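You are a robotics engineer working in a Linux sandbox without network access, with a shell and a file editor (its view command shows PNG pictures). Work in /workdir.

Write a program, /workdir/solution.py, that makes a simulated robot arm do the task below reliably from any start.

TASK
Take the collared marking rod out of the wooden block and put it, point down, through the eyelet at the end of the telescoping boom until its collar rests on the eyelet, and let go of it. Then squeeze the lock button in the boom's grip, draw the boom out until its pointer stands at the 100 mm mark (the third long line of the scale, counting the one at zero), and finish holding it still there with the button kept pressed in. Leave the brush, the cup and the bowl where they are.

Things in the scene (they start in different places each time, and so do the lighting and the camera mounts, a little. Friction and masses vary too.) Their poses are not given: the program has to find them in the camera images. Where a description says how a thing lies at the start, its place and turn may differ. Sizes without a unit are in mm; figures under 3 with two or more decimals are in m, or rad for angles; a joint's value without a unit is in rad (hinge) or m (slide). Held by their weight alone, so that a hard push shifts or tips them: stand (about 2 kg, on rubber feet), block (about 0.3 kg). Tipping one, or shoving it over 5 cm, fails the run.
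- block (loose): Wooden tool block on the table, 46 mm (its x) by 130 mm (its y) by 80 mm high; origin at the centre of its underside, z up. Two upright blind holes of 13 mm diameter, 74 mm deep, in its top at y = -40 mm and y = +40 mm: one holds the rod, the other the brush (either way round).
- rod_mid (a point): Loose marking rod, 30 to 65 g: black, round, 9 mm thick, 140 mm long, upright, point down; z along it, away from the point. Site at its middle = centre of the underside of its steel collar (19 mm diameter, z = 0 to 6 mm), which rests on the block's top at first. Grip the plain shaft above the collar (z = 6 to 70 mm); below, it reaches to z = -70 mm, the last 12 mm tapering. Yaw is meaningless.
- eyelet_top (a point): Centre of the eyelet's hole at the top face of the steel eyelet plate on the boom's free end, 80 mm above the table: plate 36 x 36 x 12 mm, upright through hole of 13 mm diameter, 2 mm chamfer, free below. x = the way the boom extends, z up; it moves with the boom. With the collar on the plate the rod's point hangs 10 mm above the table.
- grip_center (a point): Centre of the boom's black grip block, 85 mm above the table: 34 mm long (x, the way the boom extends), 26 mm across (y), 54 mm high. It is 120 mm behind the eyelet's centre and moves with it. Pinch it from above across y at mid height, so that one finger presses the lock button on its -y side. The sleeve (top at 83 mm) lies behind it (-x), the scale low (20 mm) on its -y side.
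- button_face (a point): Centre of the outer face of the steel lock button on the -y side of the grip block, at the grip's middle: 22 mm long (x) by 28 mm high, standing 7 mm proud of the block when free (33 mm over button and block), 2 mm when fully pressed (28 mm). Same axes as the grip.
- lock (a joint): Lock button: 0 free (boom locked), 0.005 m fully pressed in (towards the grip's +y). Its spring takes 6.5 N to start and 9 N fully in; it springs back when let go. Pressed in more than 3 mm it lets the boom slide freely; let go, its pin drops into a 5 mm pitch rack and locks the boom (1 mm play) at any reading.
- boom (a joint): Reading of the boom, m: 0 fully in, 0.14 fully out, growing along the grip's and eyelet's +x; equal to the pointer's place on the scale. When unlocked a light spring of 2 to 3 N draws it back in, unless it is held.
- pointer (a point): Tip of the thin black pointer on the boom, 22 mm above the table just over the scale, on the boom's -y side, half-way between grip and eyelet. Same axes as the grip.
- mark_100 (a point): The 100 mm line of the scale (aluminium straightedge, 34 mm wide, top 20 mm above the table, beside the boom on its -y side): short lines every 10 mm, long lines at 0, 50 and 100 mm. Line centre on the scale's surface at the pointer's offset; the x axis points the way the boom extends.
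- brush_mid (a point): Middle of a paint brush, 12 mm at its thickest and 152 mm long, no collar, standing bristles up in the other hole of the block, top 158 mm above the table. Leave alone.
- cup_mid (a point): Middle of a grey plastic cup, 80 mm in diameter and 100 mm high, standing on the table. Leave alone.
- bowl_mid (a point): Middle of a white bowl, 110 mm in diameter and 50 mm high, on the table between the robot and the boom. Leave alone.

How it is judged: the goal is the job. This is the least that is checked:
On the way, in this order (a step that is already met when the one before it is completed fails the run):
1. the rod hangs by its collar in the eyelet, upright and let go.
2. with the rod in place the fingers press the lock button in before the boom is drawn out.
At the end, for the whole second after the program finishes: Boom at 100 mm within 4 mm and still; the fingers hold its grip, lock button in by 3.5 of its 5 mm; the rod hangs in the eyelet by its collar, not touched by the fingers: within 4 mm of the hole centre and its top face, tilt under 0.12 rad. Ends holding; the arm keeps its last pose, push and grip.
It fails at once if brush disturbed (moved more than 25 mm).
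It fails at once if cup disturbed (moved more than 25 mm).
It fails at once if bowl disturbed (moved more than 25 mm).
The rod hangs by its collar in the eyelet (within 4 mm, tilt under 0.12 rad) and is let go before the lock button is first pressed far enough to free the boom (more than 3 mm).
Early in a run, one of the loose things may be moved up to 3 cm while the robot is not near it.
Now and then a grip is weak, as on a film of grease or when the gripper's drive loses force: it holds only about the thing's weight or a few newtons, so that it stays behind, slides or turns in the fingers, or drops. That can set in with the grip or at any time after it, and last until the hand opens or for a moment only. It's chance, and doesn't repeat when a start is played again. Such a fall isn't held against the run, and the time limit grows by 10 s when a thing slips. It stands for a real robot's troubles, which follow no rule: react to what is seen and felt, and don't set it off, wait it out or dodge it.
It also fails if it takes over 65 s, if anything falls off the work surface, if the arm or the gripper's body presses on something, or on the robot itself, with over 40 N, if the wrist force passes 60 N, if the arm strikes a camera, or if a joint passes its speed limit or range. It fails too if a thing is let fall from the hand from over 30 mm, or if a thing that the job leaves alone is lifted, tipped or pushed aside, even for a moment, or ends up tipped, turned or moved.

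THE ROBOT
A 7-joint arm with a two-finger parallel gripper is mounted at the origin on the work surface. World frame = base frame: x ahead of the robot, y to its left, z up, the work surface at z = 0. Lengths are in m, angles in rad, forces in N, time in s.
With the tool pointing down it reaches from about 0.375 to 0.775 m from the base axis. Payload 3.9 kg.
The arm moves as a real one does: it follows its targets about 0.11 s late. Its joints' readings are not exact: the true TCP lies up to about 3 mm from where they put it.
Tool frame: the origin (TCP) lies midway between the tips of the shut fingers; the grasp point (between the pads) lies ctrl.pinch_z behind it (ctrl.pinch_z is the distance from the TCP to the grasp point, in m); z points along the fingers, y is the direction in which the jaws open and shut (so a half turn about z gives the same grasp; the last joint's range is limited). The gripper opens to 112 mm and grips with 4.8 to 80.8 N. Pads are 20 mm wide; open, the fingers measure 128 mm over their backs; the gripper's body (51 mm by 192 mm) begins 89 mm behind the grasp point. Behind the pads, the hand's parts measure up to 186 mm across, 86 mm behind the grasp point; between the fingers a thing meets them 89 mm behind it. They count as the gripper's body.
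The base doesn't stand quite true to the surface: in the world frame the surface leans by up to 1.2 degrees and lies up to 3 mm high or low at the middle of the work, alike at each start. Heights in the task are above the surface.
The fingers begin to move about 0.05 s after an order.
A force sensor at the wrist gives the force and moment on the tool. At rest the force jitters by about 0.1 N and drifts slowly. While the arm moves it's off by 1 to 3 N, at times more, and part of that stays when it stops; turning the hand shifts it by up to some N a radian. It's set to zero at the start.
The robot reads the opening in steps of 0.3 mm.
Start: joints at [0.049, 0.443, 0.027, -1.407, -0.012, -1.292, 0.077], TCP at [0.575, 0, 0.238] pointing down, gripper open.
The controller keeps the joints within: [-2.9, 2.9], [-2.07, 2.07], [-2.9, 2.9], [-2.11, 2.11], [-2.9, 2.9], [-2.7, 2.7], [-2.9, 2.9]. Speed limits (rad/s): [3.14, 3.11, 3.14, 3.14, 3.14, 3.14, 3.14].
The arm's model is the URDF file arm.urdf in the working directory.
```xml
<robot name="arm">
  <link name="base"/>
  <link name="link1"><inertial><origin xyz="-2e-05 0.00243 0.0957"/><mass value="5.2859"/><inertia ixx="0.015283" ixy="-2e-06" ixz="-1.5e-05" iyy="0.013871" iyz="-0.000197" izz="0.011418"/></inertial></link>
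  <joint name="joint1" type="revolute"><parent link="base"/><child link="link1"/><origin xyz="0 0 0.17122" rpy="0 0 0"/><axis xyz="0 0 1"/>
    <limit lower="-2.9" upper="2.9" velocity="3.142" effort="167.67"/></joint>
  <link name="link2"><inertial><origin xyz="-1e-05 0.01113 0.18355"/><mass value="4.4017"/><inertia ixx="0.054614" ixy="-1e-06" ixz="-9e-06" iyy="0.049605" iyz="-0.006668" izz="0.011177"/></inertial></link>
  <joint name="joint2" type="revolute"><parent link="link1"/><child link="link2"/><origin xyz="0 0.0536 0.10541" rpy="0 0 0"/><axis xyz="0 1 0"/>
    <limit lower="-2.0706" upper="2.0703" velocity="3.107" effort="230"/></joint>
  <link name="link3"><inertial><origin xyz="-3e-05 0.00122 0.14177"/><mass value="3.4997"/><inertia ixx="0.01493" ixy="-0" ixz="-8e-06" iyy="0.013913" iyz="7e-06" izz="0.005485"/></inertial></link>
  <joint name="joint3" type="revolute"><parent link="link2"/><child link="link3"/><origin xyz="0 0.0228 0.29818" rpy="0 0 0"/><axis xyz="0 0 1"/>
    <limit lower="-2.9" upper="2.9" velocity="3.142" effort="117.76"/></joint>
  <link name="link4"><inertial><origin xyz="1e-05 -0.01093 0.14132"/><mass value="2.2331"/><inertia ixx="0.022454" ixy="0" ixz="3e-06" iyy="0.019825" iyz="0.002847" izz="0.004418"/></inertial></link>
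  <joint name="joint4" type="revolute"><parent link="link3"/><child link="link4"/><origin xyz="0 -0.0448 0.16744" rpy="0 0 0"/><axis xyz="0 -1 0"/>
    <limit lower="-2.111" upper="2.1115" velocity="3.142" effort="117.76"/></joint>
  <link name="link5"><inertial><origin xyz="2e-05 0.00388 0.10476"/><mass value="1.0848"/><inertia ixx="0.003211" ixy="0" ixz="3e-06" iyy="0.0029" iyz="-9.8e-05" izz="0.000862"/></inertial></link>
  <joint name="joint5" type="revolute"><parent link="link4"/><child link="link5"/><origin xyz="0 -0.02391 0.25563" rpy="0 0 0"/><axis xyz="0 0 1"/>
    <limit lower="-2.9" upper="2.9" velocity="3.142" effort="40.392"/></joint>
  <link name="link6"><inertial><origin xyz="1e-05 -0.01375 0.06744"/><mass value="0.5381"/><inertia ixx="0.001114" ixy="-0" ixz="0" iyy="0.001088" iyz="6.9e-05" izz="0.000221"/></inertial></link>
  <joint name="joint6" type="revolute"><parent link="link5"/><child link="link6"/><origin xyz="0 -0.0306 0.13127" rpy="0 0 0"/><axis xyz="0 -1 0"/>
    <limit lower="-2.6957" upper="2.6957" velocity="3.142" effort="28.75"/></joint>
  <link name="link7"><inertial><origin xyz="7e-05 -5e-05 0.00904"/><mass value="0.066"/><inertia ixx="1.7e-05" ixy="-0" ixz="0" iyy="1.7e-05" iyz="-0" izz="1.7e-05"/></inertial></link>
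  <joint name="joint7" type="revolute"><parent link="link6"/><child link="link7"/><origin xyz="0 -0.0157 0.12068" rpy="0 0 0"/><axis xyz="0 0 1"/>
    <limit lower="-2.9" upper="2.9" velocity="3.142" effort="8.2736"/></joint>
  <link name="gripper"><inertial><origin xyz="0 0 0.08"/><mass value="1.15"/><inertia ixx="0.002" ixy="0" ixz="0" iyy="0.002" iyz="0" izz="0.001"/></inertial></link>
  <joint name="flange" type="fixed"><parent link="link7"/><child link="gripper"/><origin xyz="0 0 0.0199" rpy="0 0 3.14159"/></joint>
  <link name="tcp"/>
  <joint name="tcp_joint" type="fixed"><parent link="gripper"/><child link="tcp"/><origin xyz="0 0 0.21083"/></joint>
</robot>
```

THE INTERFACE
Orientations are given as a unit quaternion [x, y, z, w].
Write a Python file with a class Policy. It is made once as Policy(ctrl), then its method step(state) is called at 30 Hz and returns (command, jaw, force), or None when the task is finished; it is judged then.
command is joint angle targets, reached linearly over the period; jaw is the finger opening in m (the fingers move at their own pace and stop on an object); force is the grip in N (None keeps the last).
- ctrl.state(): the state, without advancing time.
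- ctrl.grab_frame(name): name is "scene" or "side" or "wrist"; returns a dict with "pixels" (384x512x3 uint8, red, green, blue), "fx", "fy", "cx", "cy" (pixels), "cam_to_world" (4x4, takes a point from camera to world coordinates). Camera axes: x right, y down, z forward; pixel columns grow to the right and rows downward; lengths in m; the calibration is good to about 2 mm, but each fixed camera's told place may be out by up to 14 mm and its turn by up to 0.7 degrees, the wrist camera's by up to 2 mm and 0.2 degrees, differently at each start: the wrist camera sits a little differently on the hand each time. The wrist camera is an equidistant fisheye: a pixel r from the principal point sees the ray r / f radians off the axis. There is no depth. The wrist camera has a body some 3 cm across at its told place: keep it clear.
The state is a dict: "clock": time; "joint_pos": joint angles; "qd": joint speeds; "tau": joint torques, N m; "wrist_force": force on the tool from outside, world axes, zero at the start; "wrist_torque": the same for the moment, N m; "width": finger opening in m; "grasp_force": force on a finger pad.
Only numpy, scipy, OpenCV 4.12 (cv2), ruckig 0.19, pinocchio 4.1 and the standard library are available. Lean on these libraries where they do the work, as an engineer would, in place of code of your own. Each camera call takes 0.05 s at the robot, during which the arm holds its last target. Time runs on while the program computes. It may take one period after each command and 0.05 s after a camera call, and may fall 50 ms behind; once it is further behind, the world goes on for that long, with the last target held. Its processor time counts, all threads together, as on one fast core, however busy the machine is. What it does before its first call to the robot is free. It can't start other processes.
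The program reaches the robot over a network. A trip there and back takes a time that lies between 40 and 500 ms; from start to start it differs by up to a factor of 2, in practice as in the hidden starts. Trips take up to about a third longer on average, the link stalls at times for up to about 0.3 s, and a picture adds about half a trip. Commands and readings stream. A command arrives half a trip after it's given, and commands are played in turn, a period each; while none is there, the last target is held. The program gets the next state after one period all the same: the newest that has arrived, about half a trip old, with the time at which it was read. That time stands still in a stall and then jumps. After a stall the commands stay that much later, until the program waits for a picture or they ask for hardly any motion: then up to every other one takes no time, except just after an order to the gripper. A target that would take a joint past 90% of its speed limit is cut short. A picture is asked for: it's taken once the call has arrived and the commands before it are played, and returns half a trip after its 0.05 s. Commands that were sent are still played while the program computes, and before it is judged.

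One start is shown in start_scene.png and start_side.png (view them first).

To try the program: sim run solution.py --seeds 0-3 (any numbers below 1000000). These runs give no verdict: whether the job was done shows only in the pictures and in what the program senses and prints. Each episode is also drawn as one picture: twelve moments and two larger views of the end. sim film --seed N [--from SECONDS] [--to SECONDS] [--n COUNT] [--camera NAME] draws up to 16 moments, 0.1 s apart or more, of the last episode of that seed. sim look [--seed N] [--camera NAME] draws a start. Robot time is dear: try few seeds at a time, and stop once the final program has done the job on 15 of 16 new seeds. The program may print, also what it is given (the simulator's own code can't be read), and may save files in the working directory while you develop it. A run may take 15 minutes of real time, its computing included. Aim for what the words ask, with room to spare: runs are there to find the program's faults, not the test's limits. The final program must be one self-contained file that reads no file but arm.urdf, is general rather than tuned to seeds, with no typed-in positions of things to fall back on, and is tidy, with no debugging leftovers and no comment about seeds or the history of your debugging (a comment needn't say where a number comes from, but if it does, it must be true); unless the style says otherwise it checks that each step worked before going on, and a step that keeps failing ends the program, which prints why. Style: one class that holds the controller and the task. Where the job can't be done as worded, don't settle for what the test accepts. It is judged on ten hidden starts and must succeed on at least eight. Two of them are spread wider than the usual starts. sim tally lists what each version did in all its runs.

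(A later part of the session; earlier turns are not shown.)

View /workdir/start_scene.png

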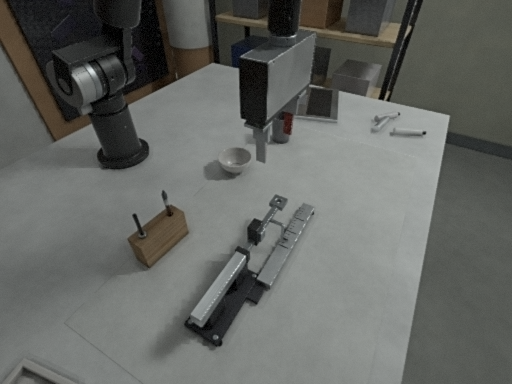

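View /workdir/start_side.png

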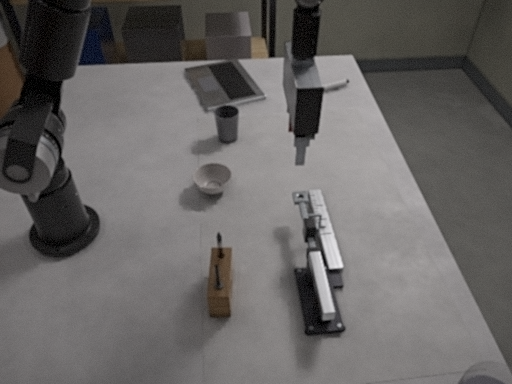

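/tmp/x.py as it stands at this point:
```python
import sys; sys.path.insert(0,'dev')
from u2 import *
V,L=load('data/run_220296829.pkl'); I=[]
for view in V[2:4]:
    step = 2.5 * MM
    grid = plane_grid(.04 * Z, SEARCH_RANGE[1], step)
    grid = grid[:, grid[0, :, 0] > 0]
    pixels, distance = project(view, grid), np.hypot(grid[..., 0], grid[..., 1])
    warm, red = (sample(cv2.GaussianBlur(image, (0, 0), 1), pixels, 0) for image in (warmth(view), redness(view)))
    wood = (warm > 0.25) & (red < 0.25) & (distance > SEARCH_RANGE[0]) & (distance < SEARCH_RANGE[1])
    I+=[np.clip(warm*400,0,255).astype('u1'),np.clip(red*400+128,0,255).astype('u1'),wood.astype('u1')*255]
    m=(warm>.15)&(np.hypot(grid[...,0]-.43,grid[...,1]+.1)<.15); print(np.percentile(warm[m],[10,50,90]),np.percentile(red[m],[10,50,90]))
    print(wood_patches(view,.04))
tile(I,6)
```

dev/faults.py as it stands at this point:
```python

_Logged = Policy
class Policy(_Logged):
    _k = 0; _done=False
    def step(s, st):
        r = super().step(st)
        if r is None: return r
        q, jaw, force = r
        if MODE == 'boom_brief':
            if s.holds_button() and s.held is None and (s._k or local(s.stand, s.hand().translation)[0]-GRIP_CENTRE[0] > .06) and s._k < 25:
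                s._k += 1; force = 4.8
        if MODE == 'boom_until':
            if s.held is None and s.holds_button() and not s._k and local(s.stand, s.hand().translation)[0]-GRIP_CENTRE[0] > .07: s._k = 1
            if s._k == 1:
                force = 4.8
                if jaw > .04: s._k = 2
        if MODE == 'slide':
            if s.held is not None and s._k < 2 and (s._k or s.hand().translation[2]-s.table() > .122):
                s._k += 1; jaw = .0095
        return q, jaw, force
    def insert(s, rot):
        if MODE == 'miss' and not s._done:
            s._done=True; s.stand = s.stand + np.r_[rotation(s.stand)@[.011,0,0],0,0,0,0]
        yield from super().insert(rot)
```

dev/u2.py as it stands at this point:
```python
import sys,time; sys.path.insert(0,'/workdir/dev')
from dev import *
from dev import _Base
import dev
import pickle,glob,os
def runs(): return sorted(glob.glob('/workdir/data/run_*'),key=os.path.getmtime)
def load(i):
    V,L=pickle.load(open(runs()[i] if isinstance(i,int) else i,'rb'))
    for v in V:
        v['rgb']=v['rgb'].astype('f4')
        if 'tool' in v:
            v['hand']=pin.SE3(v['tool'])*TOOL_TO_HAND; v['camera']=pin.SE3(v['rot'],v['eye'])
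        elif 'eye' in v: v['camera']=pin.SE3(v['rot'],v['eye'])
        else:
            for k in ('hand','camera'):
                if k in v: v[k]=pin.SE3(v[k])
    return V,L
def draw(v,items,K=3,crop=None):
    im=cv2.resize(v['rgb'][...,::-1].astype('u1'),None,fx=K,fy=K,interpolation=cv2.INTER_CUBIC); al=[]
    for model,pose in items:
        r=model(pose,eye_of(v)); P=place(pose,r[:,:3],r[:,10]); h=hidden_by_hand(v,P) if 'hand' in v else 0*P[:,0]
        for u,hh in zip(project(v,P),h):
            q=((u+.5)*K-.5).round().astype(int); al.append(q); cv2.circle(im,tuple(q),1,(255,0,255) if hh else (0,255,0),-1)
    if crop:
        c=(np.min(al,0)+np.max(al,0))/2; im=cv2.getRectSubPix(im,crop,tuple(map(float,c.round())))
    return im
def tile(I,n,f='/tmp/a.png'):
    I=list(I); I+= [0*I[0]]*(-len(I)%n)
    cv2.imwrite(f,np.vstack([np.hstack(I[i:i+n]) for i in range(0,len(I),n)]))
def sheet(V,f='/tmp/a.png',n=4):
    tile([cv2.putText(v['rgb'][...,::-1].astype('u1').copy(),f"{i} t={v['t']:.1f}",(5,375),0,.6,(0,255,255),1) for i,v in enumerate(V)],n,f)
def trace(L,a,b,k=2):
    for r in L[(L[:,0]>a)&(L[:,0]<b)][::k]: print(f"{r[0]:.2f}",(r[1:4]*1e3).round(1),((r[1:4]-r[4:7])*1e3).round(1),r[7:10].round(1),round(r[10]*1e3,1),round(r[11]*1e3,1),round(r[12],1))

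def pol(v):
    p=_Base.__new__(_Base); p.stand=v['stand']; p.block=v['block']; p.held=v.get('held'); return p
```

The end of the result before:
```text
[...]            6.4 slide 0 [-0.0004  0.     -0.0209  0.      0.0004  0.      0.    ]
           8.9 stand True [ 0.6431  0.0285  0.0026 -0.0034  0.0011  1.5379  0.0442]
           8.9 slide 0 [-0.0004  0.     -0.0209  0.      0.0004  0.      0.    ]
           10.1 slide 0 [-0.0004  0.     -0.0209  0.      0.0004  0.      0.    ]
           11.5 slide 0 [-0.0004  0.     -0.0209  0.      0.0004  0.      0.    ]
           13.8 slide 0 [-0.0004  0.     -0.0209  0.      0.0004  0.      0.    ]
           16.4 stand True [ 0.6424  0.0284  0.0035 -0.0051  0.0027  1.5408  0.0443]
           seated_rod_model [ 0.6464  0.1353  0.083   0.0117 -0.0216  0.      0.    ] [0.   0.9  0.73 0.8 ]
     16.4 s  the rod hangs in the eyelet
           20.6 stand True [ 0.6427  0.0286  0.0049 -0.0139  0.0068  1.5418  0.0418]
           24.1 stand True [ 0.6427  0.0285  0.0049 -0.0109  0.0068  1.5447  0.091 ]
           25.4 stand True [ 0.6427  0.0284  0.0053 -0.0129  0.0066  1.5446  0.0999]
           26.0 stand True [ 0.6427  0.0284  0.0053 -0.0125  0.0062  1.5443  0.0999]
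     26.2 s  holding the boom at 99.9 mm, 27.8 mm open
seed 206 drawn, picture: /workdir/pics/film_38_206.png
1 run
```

```bash
cd /workdir; cat > /tmp/x.py <<'EOF'
import sys; sys.path.insert(0,'dev')
from u2 import *
V,L=load('data/run_219592983.pkl'); h=None
for v in V:
    if v.get('held') is not None:
        h=v['held'] if h is None else h
        hs=np.arange(10,50,2)*MM; print(v['t'],search_cap(v,h),cap_scores(from_hand(v),[slid(h,k-hold_on(h)) for k in hs]).round(1))
trace(L,7,8.6,2)
EOF
python /tmp/x.py
cd dev; sed -i 's/> .122/> .108/; s/s._k < 2 and/s._k < 3 and/' faults.py; (cat dev.py; echo "MODE='slide'"; cat faults.py) > f_slide.py; cat dev.py drop.py > devdrop.py; cd ..; sim run dev/f_slide.py --seeds 13; sim run dev/devdrop.py --seeds 7-8 | grep -v "model\|stand True"
```

```text
6.7833 0.027000000000000017 [-2.1 -1.5 -1.5 -0.5 -0.3  0.6  0.7  0.8  0.9  0.7  0.3  0.4  0.1  0.2  0.   0.   0.   0.3  0.2  0.3]
7.8583 0.03300000000000002 [-1.3 -1.8 -2.6 -2.6 -2.3 -1.8 -1.4 -0.4 -0.1  0.4  0.7  0.7  0.8  0.8  0.6  0.4  0.2  0.2  0.2  0.1]
10.35 0.035500000000000025 [ 0.3 -0.6 -0.8 -1.4 -1.5 -1.1 -1.2 -0.1 -0.4  0.2  0.8  0.6  1.   1.1  0.7  0.4  0.2  0.2  0.3  0. ]
11.475 0.03350000000000002 [-1.  -1.3 -2.1 -2.1 -2.  -1.4 -1.1 -0.3 -0.1  0.5  0.8  0.9  1.2  1.1  0.7  0.2  0.2  0.1  0.1 -0. ]
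12.925 0.03400000000000002 [-1.  -1.4 -2.  -2.3 -2.  -1.5 -1.3 -0.4  0.1  0.4  1.1  1.   1.3  1.2  0.9  0.5  0.3  0.2  0.1  0.1]
15.0583 0.035000000000000024 [-1.1 -1.6 -2.4 -2.5 -2.2 -1.7 -1.2 -0.4  0.1  0.6  1.1  1.   1.1  1.2  0.5  0.5  0.1  0.2 -0.  -0.1]
7.02 [ 354.4 -302.6  100.2] [-0.1  0.3 -1.7] [-0.2 -0.1  0.6] 8.2 0.0 25.0
7.08 [ 354.4 -302.6  100.2] [-0.1  0.3 -4.2] [-0.1 -0.5  0.3] 8.2 0.0 25.0
7.16 [ 354.4 -302.6  100.2] [-0.1  0.3 -8.5] [-0.1 -0.3  0.4] 8.2 0.0 25.0
7.22 [ 354.4 -302.6  100.2] [ -0.1   0.3 -14.3] [ 0.2 -0.6 -0.3] 8.2 0.0 25.0
7.28 [ 353.9 -302.3  101. ] [ -0.5   0.6 -20.1] [ 0.1 -1.5 -1.1] 8.2 0.0 25.0
7.36 [ 352.3 -301.2  104.5] [ -2.1   1.6 -22.9] [-0.1 -0.8 -1.2] 8.2 0.0 25.0
7.42 [ 352.5 -301.5  110.5] [ -1.9   1.4 -22.3] [-0.3 -0.3 -1. ] 8.2 0.0 25.0
7.49 [ 353.2 -302.1  117.8] [ -1.2   0.8 -18.8] [-0.1  0.3  0.2] 8.2 0.0 25.0
7.56 [ 353.8 -302.7  125. ] [ -0.6   0.2 -13.6] [-0.4 -0.7  0.3] 8.2 0.0 25.0
7.62 [ 354.2 -303.1  131.3] [-0.3 -0.2 -8. ] [ 0.1 -0.3  0.7] 8.2 0.0 25.0
7.69 [ 354.4 -303.3  135.9] [-0.  -0.4 -3.5] [ 0.7 -1.1  0.3] 8.2 0.0 25.0
7.76 [ 354.4 -303.4  138.5] [ 0.  -0.5 -0.8] [-0.1 -0.6  0.8] 9.1 0.0 0.0
7.83 [ 354.4 -303.3  139.4] [-0.1 -0.5  0.1] [ 0.  -0.2 -0.1] 8.2 0.0 25.0
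8.04 [ 354.4 -302.8  139.5] [-0.   0.  -0.1] [-0.1 -0.4 -0.5] 8.2 0.0 25.0
8.12 [ 354.5 -302.8  139.6] [ 0.1  0.1 -2.2] [-0.1 -0.1 -0.3] 8.2 0.0 25.0
8.18 [ 354.5 -302.7  139.6] [ 0.1  0.1 -7.9] [-0.1  0.1 -0.3] 8.2 0.0 25.0
8.25 [ 354.3 -302.6  139.9] [ -0.1   0.3 -17.3] [-0.6 -0.3 -0.9] 8.2 0.0 25.0
8.32 [ 354.  -302.2  142.2] [ -0.4   0.6 -27.8] [-0.  -0.1 -0.5] 8.2 0.0 25.0
8.38 [ 353.8 -302.1  147.2] [ -0.7   0.7 -36.9] [ 0.   0.5 -1.5] 8.2 0.0 25.0
8.45 [ 353.8 -302.5  157.4] [ -0.6   0.4 -40.3] [ 0.  -0.7 -2. ] 8.2 0.0 25.0
8.52 [ 353.8 -302.7  169.6] [ -0.6   0.2 -39.4] [ 1.1 -0.9 -1.3] 8.2 0.0 25.0
8.58 [ 354.  -302.9  183.4] [ -0.4  -0.1 -33. ] [-1.2 -1.1  0. ] 8.2 0.0 25.0
seed 13: ran (32.62 s, 1.06 s of it while the program computed)
  peaks (forces smoothed over 0.04 s; joint_speed as a share of its limit): {'wrist_N': 55.37, 'joint_speed': 0.52}
  printed:
    data/run_220832622.pkl
           0.0 stand True [0.6337 0.0729 0.0023 0.01   0.0011 1.5044 0.0598]
           collar_model [ 0.4155 -0.0815  0.0823  0.      0.      0.      0.    ] [0.9 0.  0.  0. ]
           6.0 slide 0 [-0.0002  0.     -0.0211  0.      0.0002  0.      0.    ]
           9.0 stand True [ 0.6308  0.044   0.0044 -0.0039 -0.0052  1.5026  0.0593]
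           9.0 slide 0 [-0.0002  0.     -0.0211  0.      0.0002  0.      0.    ]
           10.0 slide 0 [-0.0002  0.     -0.0211  0.      0.0002  0.      0.    ]
           11.4 slide 0 [-0.0002  0.     -0.0211  0.      0.0002  0.      0.    ]
           12.8 slide -20 [-0.0002  0.     -0.0011  0.      0.0002  0.      0.    ]
     12.8 s  the rod did not reach its seat
           15.3 stand True [ 0.6309  0.0438  0.0043 -0.0028 -0.0014  1.5051  0.0592]
           15.3 slide -16 [-0.0002  0.     -0.0051  0.      0.0002  0.      0.    ]
           17.6 slide 8 [-0.0021  0.     -0.0246  0.      0.06    0.      0.    ]
           19.2 slide 0 [-0.0021  0.     -0.0246  0.      0.06    0.      0.    ]
     19.2 s  the rod did not reach its seat
           20.6 stand True [ 0.6306  0.0444  0.0056  0.0027 -0.002   1.5066  0.0596]
           20.6 slide 0 [-0.0016  0.     -0.0171  0.      0.06    0.      0.    ]
           21.8 slide 0 [-0.0016  0.     -0.0171  0.      0.06    0.      0.    ]
           23.3 slide 8 [-0.0021  0.     -0.0246  0.      0.06    0.      0.    ]
           25.0 slide 0 [-0.0021  0.     -0.0246  0.      0.06    0.      0.    ]
     25.0 s  the rod did not reach its seat
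           27.3 stand True [ 0.6308  0.0443  0.0054  0.0002 -0.0015  1.5063  0.0585]
           27.3 slide 0 [-0.0016  0.     -0.0171  0.      0.06    0.      0.    ]
           28.4 slide 0 [-0.0016  0.     -0.0171  0.      0.06    0.      0.    ]
           29.8 slide 0 [-0.0016  0.     -0.0171  0.      0.06    0.      0.    ]
           31.0 slide 8 [-0.0021  0.     -0.0246  0.      0.06    0.      0.    ]
     31.0 s  the rod did not reach its seat
     31.3 s  giving up: the hand ran into something
seed 13 drawn, picture: /workdir/pics/film_39_13.png
1 run
seed 7: ran (49.64 s, 1.12 s of it while the program computed)
  peaks (forces smoothed over 0.04 s; joint_speed as a share of its limit): {'wrist_N': 22.95, 'joint_speed': 0.56}
  printed:
    data/run_220932667.pkl
           6.6 slide 0 [-0.0014  0.     -0.021   0.      0.0005  0.      0.    ]
      9.0 s  the rod has left the fingers
     15.7 s  the rod lies on the table
    rod [ 0.5076  0.0651  0.0125 -0.3336  1.535   0.      0.    ] [(array([0.3586, 0.1269]), np.float64(0.055), np.float64(0.05)), (array([0.3523, 0.1279]), np.float64(0.055), np.float64(0.05))]
    [[0.5516 0.0745 0.0365]
     [0.5516 0.0745 0.0365]
     [0.5516 0.0745 0.0115]] [-0.2896 -0.1987  0.9363] [ 0.288   0.6181  0.0341 -1.0569 -0.1825 -1.7873  0.1249] [ 0.656   0.9667 -0.0031 -1.0915 -0.9765 -1.9448  2.2663]
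           27.6 slide 0 [-0.0437 -0.     -0.0109  0.      1.2705  0.      0.    ]
           29.1 slide 0 [-0.0437 -0.     -0.0109  0.      1.2705  0.      0.    ]
           31.4 slide 0 [-0.0437 -0.     -0.0109  0.      1.2705  0.      0.    ]
     37.7 s  the rod hangs in the eyelet
     48.3 s  holding the boom at 99.8 mm, 27.8 mm open
seed 8: ran (48.9 s, 1.29 s of it while the program computed)
  peaks (forces smoothed over 0.04 s; joint_speed as a share of its limit): {'wrist_N': 19.45, 'joint_speed': 0.55}
  printed:
    data/run_220932810.pkl
           6.8 slide 0 [-0.0009  0.     -0.021   0.      0.0003  0.      0.    ]
      8.9 s  the rod has left the fingers
     16.7 s  the rod lies on the table
    rod [ 0.4613  0.0623  0.014  -0.4872  1.4933  0.      0.    ] [(array([0.3763, 0.118 ]), np.float64(0.055), np.float64(0.05))]
    [[0.4861 0.0704 0.0349]
     [0.4861 0.0704 0.0349]
     [0.4861 0.0704 0.0099]] [-0.435   0.      0.9004] [ 0.2243  0.5799  0.0369 -1.1338 -0.0466 -1.8774 -0.0595] [-0.2521  0.8097  0.072  -1.0475  0.9086 -1.8728 -2.0661]
           28.9 slide 0 [-0.0261  0.     -0.0053  0.      1.12    0.      0.    ]
           30.3 slide 0 [-0.0261  0.     -0.0053  0.      1.12    0.      0.    ]
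           32.6 slide 0 [-0.0261  0.     -0.0053  0.      1.12    0.      0.    ]
     37.1 s  the rod hangs in the eyelet
     47.6 s  holding the boom at 99.8 mm, 27.8 mm open
seed 7 drawn, picture: /workdir/pics/film_41_7.png
seed 8 drawn, picture: /workdir/pics/film_41_8.png
2 run
```

```bash
cd /workdir; cat > /tmp/x.py <<'EOF'
import sys; sys.path.insert(0,'dev')
from u2 import *
V,L=load('data/run_220832622.pkl'); h=None; I=[]
for v in V:
    if v.get('held') is not None:
        h=v['held'] if h is None else h
        hs=np.arange(10,66,3)*MM; print(v['t'],round(search_cap(v,h),4),cap_scores(from_hand(v),[slid(h,k-hold_on(h)) for k in hs]).round(1))
        w=from_hand(v); im=draw(w,[(rod_model,v['held'])],3); cc=project(w,np.array([[0,0,0.]]))[0]*3
        I.append(cv2.putText(cv2.getRectSubPix(im,(300,440),tuple(cc)),f"{v['t']:.1f}",(5,20),0,.6,(0,255,255),1))
tile(I,6)
trace(L,5,6.3,2); trace(L,10,13.6,2); trace(L,29.5,32,2)
EOF
python /tmp/x.py
```

View /tmp/a.png

```text
4.925 0.063 [-1.5 -1.3 -0.2 -0.1 -0.1  0.3  0.3  0.2  0.2  0.2  0.2  0.1  0.2  0.2  0.2  0.3  0.4  0.4  0.5]
5.95 0.051 [-0.9 -1.1 -0.7 -0.7 -0.7 -1.3 -1.9 -2.1 -1.9 -1.2 -0.9 -0.5  0.2  0.2  0.4  0.4  0.4  0.4  0.4]
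9.0 0.051 [-0.2 -0.3 -0.3 -0.3  0.  -0.5 -1.2 -1.6 -1.5 -1.1 -0.6 -0.2  0.5  0.6  0.6  0.6  0.6  0.5  0.6]
10.0083 0.051 [-0.9 -0.9 -0.4 -0.2  0.  -0.4 -1.2 -1.4 -1.2 -1.1 -0.2 -0.1  0.7  0.6  0.7  0.6  0.5  0.6  0.6]
11.425 0.051 [-0.4 -0.5 -0.4 -0.5 -0.6 -1.3 -1.5 -1.8 -1.5 -1.  -0.3 -0.2  0.6  0.7  0.7  0.6  0.6  0.6  0.6]
12.8333 0.043 [-0.5 -0.7 -0.5 -0.2 -0.9 -1.6 -2.  -1.7 -1.3 -0.5 -0.2  0.8  0.5  0.6  0.5  0.5  0.5  0.6  0.6]
15.2833 0.047 [-0.2 -0.3 -0.3 -0.  -0.3 -0.6 -0.8 -0.7 -0.4 -0.1  0.2  0.8  0.7  0.5  0.6  0.4  0.5  0.5  0.5]
17.5583 0.0495 [-0.8 -0.9 -0.5 -0.3 -0.3 -0.8 -1.2 -1.1 -0.6 -0.8 -0.   0.4  0.6  0.9  0.9  0.8  0.6  0.7  0.5]
19.1667 0.048 [-1.  -0.9 -0.6 -0.4 -0.3 -0.6 -1.  -1.  -0.8 -0.5 -0.1  0.6  0.6  0.6  0.7  0.5  0.6  0.5  0.6]
20.625 0.051 [-0.3 -0.2 -0.1  0.  -0.1 -0.6 -1.  -1.  -0.7 -0.5 -0.   0.6  0.7  0.5  0.6  0.5  0.5  0.5  0.6]
21.7917 0.048 [-0.8 -0.7 -0.3 -0.1 -0.3 -0.8 -1.2 -1.2 -0.9 -0.8 -0.2  0.5  0.6  0.7  0.7  0.6  0.6  0.6  0.7]
23.3083 0.048 [-0.4 -0.6 -0.2 -0.5 -0.9 -1.3 -1.8 -1.8 -1.2 -1.3 -0.3  0.3  0.6  0.8  0.7  0.6  0.6  0.6  0.6]
24.975 0.047 [-0.7 -0.7 -0.5 -0.5 -1.3 -1.8 -2.  -1.7 -1.3 -0.6 -0.3  0.5  0.7  0.7  0.7  0.6  0.7  0.6  0.7]
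27.3 0.0465 [-0.2 -0.3 -0.  -0.  -0.3 -0.7 -1.  -0.9 -0.7 -0.2  0.1  0.7  0.7  0.6  0.6  0.5  0.6  0.5  0.6]
28.375 0.0465 [-0.8 -0.7 -0.3 -0.1 -0.6 -0.9 -1.2 -1.3 -1.1 -0.4 -0.1  0.7  0.8  0.7  0.7  0.6  0.6  0.6  0.6]
29.7917 0.048 [-0.4 -0.6 -0.2 -0.7 -1.1 -1.4 -2.  -1.6 -1.3 -0.6 -0.3  0.7  0.7  0.7  0.6  0.5  0.5  0.6  0.6]
31.0083 0.0465 [-0.6 -0.7 -0.6 -0.7 -1.4 -1.9 -2.1 -1.7 -1.3 -0.7 -0.2  0.6  0.8  0.7  0.7  0.6  0.6  0.6  0.6]
5.08 [415.6 -81.3 103.4] [ 0.1  0.2 -0. ] [ 0.5 -0.2 -0.1] 8.2 0.0 25.0
5.15 [415.6 -81.3 103.4] [ 0.1  0.2 -1. ] [ 0.6 -0.1 -0.2] 8.2 0.0 25.0
5.22 [415.6 -81.3 103.4] [ 0.1  0.2 -3.5] [ 0.3 -0.2 -0.1] 8.2 0.0 25.0
5.28 [415.6 -81.3 103.4] [ 0.1  0.2 -7.8] [ 0.6  0.2 -0.2] 8.2 0.0 25.0
5.35 [415.2 -81.3 103.4] [ -0.3   0.2 -13.6] [ 1.3 -0.6  0.2] 8.2 0.0 25.0
5.42 [412.6 -81.  104.3] [ -2.9   0.4 -19.2] [ 0.2 -0.  -2.1] 8.2 0.0 25.0
5.48 [412.1 -81.1 108.8] [ -3.4   0.4 -21.1] [-0.5  0.8 -1.4] 8.2 0.0 25.0
5.55 [413.1 -81.4 115.8] [ -2.4   0.1 -19.5] [ 0.2 -0.4 -0.1] 8.2 0.0 25.0
5.62 [414.2 -81.6 123.6] [ -1.3  -0.1 -15.5] [-0.2  0.8  0.1] 8.5 0.0 13.2
5.68 [415.  -81.8 130.7] [ -0.5  -0.4 -10.4] [-0.5 -0.4 -0.5] 9.4 0.0 0.0
5.75 [415.4 -82.  136.3] [-0.1 -0.5 -5.5] [ 0.5 -0.7 -1.2] 8.2 0.0 25.0
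5.81 [415.5 -82.  139.5] [-0.  -0.6 -2.3] [-0.5  0.6  0.1] 8.2 0.0 25.0
5.88 [415.6 -81.7 141.4] [ 0.1 -0.2 -0.4] [0.1 0.2 0.4] 8.2 0.0 25.0
5.95 [415.5 -81.5 141.8] [-0. -0. -0.] [-0.3 -0.  -0. ] 8.2 0.0 22.7
6.13 [415.5 -81.2 141.8] [-0.   0.2 -1. ] [ 0.1 -0.1 -0.5] 8.2 0.0 22.2
6.19 [415.5 -81.2 141.9] [-0.   0.3 -4.8] [-0.2  0.  -0.5] 8.2 0.0 22.2
6.26 [415.4 -81.1 142. ] [ -0.1   0.3 -12.3] [ 0.1  0.2 -0.6] 8.2 0.0 22.2
10.01 [637.8 163.1 199.1] [-0.1 -0.9 -1. ] [0.2 0.3 0.3] 8.2 0.0 22.2
10.19 [637.8 163.7 199.2] [-0.1 -0.3  0.1] [ 0.3 -0.1 -0.2] 8.2 0.0 22.2
10.27 [637.8 163.7 199.2] [-0.1 -0.2  2.6] [ 0.5 -0.  -0.1] 8.2 0.0 22.2
10.33 [637.8 163.8 199.2] [-0.2 -0.2  5.2] [ 0.1 -0.2 -0.5] 8.2 0.0 22.2
10.39 [637.8 163.8 199.2] [-0.2 -0.2  7.9] [ 0.1 -0.3  0.1] 8.2 0.0 22.2
10.47 [638.9 164.2 198.6] [1.  0.3 9.9] [0.4 0.  0.4] 8.2 0.0 22.2
10.53 [639.1 164.4 196.9] [ 1.1  0.4 10.9] [-0.1 -0.5  1.3] 8.2 0.0 22.2
10.60 [638.7 164.3 193.4] [ 0.8  0.4 10.1] [ 0.5 -0.9  0. ] 8.2 0.0 22.2
10.67 [638.4 164.2 189.9] [0.4 0.3 9.2] [ 0.1 -0.2 -0.1] 8.2 0.0 22.2
10.73 [638.3 164.1 186.5] [0.3 0.2 8.4] [ 0.4  0.5 -0.2] 8.2 0.0 22.2
10.80 [638.2 164.1 183.2] [0.1 0.2 7.9] [ 0.3  0.3 -0.8] 8.2 0.0 22.2
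10.87 [638.1 164.2 180.2] [0.  0.3 7.5] [ 0.4 -0.4  0.1] 8.2 0.0 22.2
10.88 [638.  164.2 179.4] [0.  0.3 9.4] [ 0.2  0.1 -0.1] 8.2 0.0 22.2
11.00 [637.9 164.3 174.5] [-0.1  0.4  7.2] [ 0.1 -0.  -0.9] 8.2 0.0 22.2
11.06 [637.8 164.3 172.9] [-0.3  0.4  8.2] [ 0.2  0.7 -0.1] 8.2 0.0 22.2
11.12 [638.  164.4 171.1] [-0.1  0.6  9.1] [ 0.3 -0.2 -0. ] 8.2 0.0 22.2
11.20 [638.1 164.3 168.5] [0.  0.4 9.1] [ 1.3 -0.2 -0.4] 8.2 0.0 22.2
11.27 [638.1 164.3 165.8] [-0.1  0.5  9. ] [ 1.1 -0.3  1.1] 8.2 0.0 22.2
11.32 [638.  164.3 163.4] [-0.1  0.5  8.1] [0.7 0.1 0. ] 8.2 0.0 22.2
11.39 [638.  164.4 160.6] [-0.2  0.6  5.5] [ 1.1 -0.4 -0.2] 8.2 0.0 22.2
11.62 [637.8 164.5 154.8] [-0.4  0.7  0. ] [ 0.2 -0.  -0.6] 8.2 0.0 22.2
11.62 [637.8 164.5 154.8] [-0.4  0.7  2. ] [ 0.2 -0.  -0.6] 8.2 0.0 22.2
11.77 [637.9 164.6 154.8] [-0.2  0.8  5.2] [ 0.4 -0.2 -0.3] 8.2 0.0 22.2
11.82 [638.  164.6 154.8] [-0.2  0.8  8.6] [ 0.4 -0.2 -0.4] 8.2 0.0 22.2
11.90 [638.4 164.4 154.3] [ 0.2  0.7 11.4] [ 0.7 -0.3  0.3] 8.2 0.0 22.2
11.97 [638.4 164.5 152.1] [ 0.2  0.8 12.5] [ 1.1 -0.7 -0.3] 8.2 0.0 22.2
12.03 [638.2 164.6 149.2] [-0.   0.8 12.9] [ 0.6 -0.1 -0.9] 8.2 0.0 22.2
12.10 [638.  164.6 145. ] [-0.2  0.9 12.1] [ 0.5 -0.4 -0.3] 8.2 0.0 22.2
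12.16 [637.9 164.7 141.9] [-0.3  1.  12.3] [ 0.6  0.3 -0.2] 8.2 0.0 22.2
12.23 [637.9 164.8 138.1] [-0.4  1.1 11.8] [0.2 0.1 0.3] 8.2 0.0 22.2
12.29 [638.  164.7 135.2] [-0.3  1.  12.2] [ 0.1 -0.1  0. ] 8.2 0.0 22.2
12.37 [638.  164.7 131.6] [-0.3  1.  11.9] [-0.8 -0.   7.8] 8.2 0.0 25.0
12.43 [638.5 164.6 130.7] [ 0.2  0.8 10. ] [-6.1  0.5 31.3] 8.2 0.0 25.1
12.50 [639.1 164.6 130.4] [0.8 0.5 4.8] [-9.1 -0.  45.5] 8.2 0.0 25.4
12.57 [640.1 164.7 129.9] [ 1.9  0.1 -0.3] [-10.6  -0.3  54.5] 8.5 0.0 25.5
12.62 [640.4 164.7 129.7] [ 2.3  0.2 -1.2] [-9.9 -0.4 53.1] 8.5 0.0 25.5
12.69 [640.4 164.7 129.7] [ 2.3  0.2 -1.2] [-10.   -0.5  53.2] 8.5 0.0 25.5
12.77 [639.5 164.4 129.9] [ 1.4 -0.1 -1. ] [-6.9  0.5 38.3] 8.5 0.0 25.0
12.83 [639.  164.3 130.2] [ 0.9 -0.3 -0.8] [-5.2  0.8 31. ] 8.2 0.0 24.9
13.02 [638.8 164.2 130.2] [ 0.6 -0.4 -1.7] [-4.6  0.9 29.6] 8.2 0.0 24.8
13.08 [638.8 164.2 130.2] [ 0.6 -0.4 -5.4] [-4.6  1.  28.9] 8.2 0.0 24.8
13.15 [638.7 164.2 130.3] [  0.5  -0.4 -11.3] [-3.5  0.9 24.6] 8.2 0.0 24.8
13.21 [638.4 164.1 130.7] [  0.3  -0.5 -17.6] [-0.9  1.4 14.5] 8.2 0.0 24.8
13.28 [637.5 163.6 131.5] [ -0.7  -1.  -23.5] [ 0.6  0.2 -0.9] 8.2 0.0 24.9
13.34 [636.2 163.  134.6] [ -2.   -1.6 -27. ] [ 1.2 -0.  -1.7] 8.2 0.0 25.0
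13.42 [636.7 162.9 143. ] [ -1.5  -1.7 -25.3] [ 0.2 -1.1 -2.5] 8.2 0.0 24.9
13.48 [637.2 162.8 151.9] [ -1.   -1.8 -23. ] [-0.4 -0.2 -0.9] 8.2 0.0 24.9
13.51 [637.4 162.9 155.3] [ -0.7  -1.7 -26.3] [-0.9 -1.4 -0.2] 8.2 0.0 24.9
13.51 [637.4 162.9 155.3] [ -0.7  -1.7 -33. ] [-0.9 -1.4 -0.2] 8.2 0.0 24.9
13.51 [637.4 162.9 155.3] [ -0.7  -1.7 -39.6] [-0.9 -1.4 -0.2] 8.2 0.0 24.9
29.52 [638.2 163.4 165.1] [-0.   0.2  7. ] [ 0.2 -1.  -0.2] 8.2 0.0 24.9
29.59 [638.2 163.4 162.4] [-0.   0.3  7. ] [ 0.1 -0.3  0.4] 8.2 0.0 24.9
29.66 [638.2 163.4 159.8] [-0.1  0.3  6.5] [ 0.5 -0.6 -0.7] 8.2 0.0 24.9
29.73 [638.2 163.3 157.1] [-0.   0.1  4.5] [ 0.6 -0.5  0.4] 8.2 0.0 24.9
29.79 [638.1 163.3 154.6] [-0.1  0.1  2.1] [-0.3 -0.   0.4] 8.2 0.0 24.9
29.98 [638.1 163.3 152.3] [-0.1  0.2  0.8] [ 0.7 -0.  -0.2] 8.2 0.0 24.9
30.05 [638.2 163.3 152.3] [-0.1  0.2  3.7] [ 0.3 -0.4 -0.2] 8.2 0.0 24.9
30.12 [638.4 163.4 152.2] [0.2 0.3 6.9] [ 0.4 -0.6 -0.1] 8.2 0.0 24.9
30.18 [638.6 163.4 151. ] [0.3 0.3 9. ] [ 0.2 -0.   0.3] 8.2 0.0 24.9
30.25 [638.5 163.5 148.2] [0.2 0.3 9.6] [ 0.9 -0.3  0.5] 8.2 0.0 24.9
30.31 [638.3 163.4 145.2] [0.  0.3 9.8] [ 0.3 -0.8 -0.4] 8.2 0.0 24.9
30.38 [638.1 163.4 141.1] [-0.1  0.3  9. ] [ 1.1 -0.3 -0.6] 8.2 0.0 24.9
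30.45 [638.1 163.5 137.6] [-0.2  0.4  8.9] [ 0.2 -0.5 -0.8] 8.2 0.0 24.9
30.52 [638.1 163.5 134.3] [-0.2  0.4  8.9] [-0.   0.1 -1.5] 8.2 0.0 24.9
30.57 [638.1 163.6 131.4] [-0.2  0.4  9.3] [ 0.9 -0.4 -0.7] 8.2 0.0 24.9
30.65 [638.4 163.7 128.9] [0.1 0.6 8.4] [-5.   0.8 27.3] 8.2 0.0 24.9
30.72 [639.  163.9 128.6] [0.7 0.5 5.3] [-7.9 -0.4 38.7] 8.5 0.0 25.1
30.78 [639.5 164.  128.3] [1.1 0.4 0.6] [-10.2  -0.8  48.1] 8.5 0.0 25.4
30.85 [639.6 164.  128.3] [ 1.2  0.3 -0.6] [-9.9 -0.5 47.4] 8.5 0.0 25.4
30.92 [639.5 164.  128.3] [ 1.1  0.3 -0.6] [-9.1 -0.1 46. ] 8.5 0.0 25.3
30.98 [639.  163.9 128.5] [ 0.6  0.1 -0.4] [-7.3  0.1 37.3] 8.5 0.0 25.1
31.18 [638.6 163.8 128.7] [-0.1 -0.  -0. ] [-6.3  0.2 34.3] 8.5 0.0 25.0
31.23 [638.6 163.8 128.7] [-0.2 -0.1  0.1] [-6.2  0.1 34.1] 8.5 0.0 25.0
```

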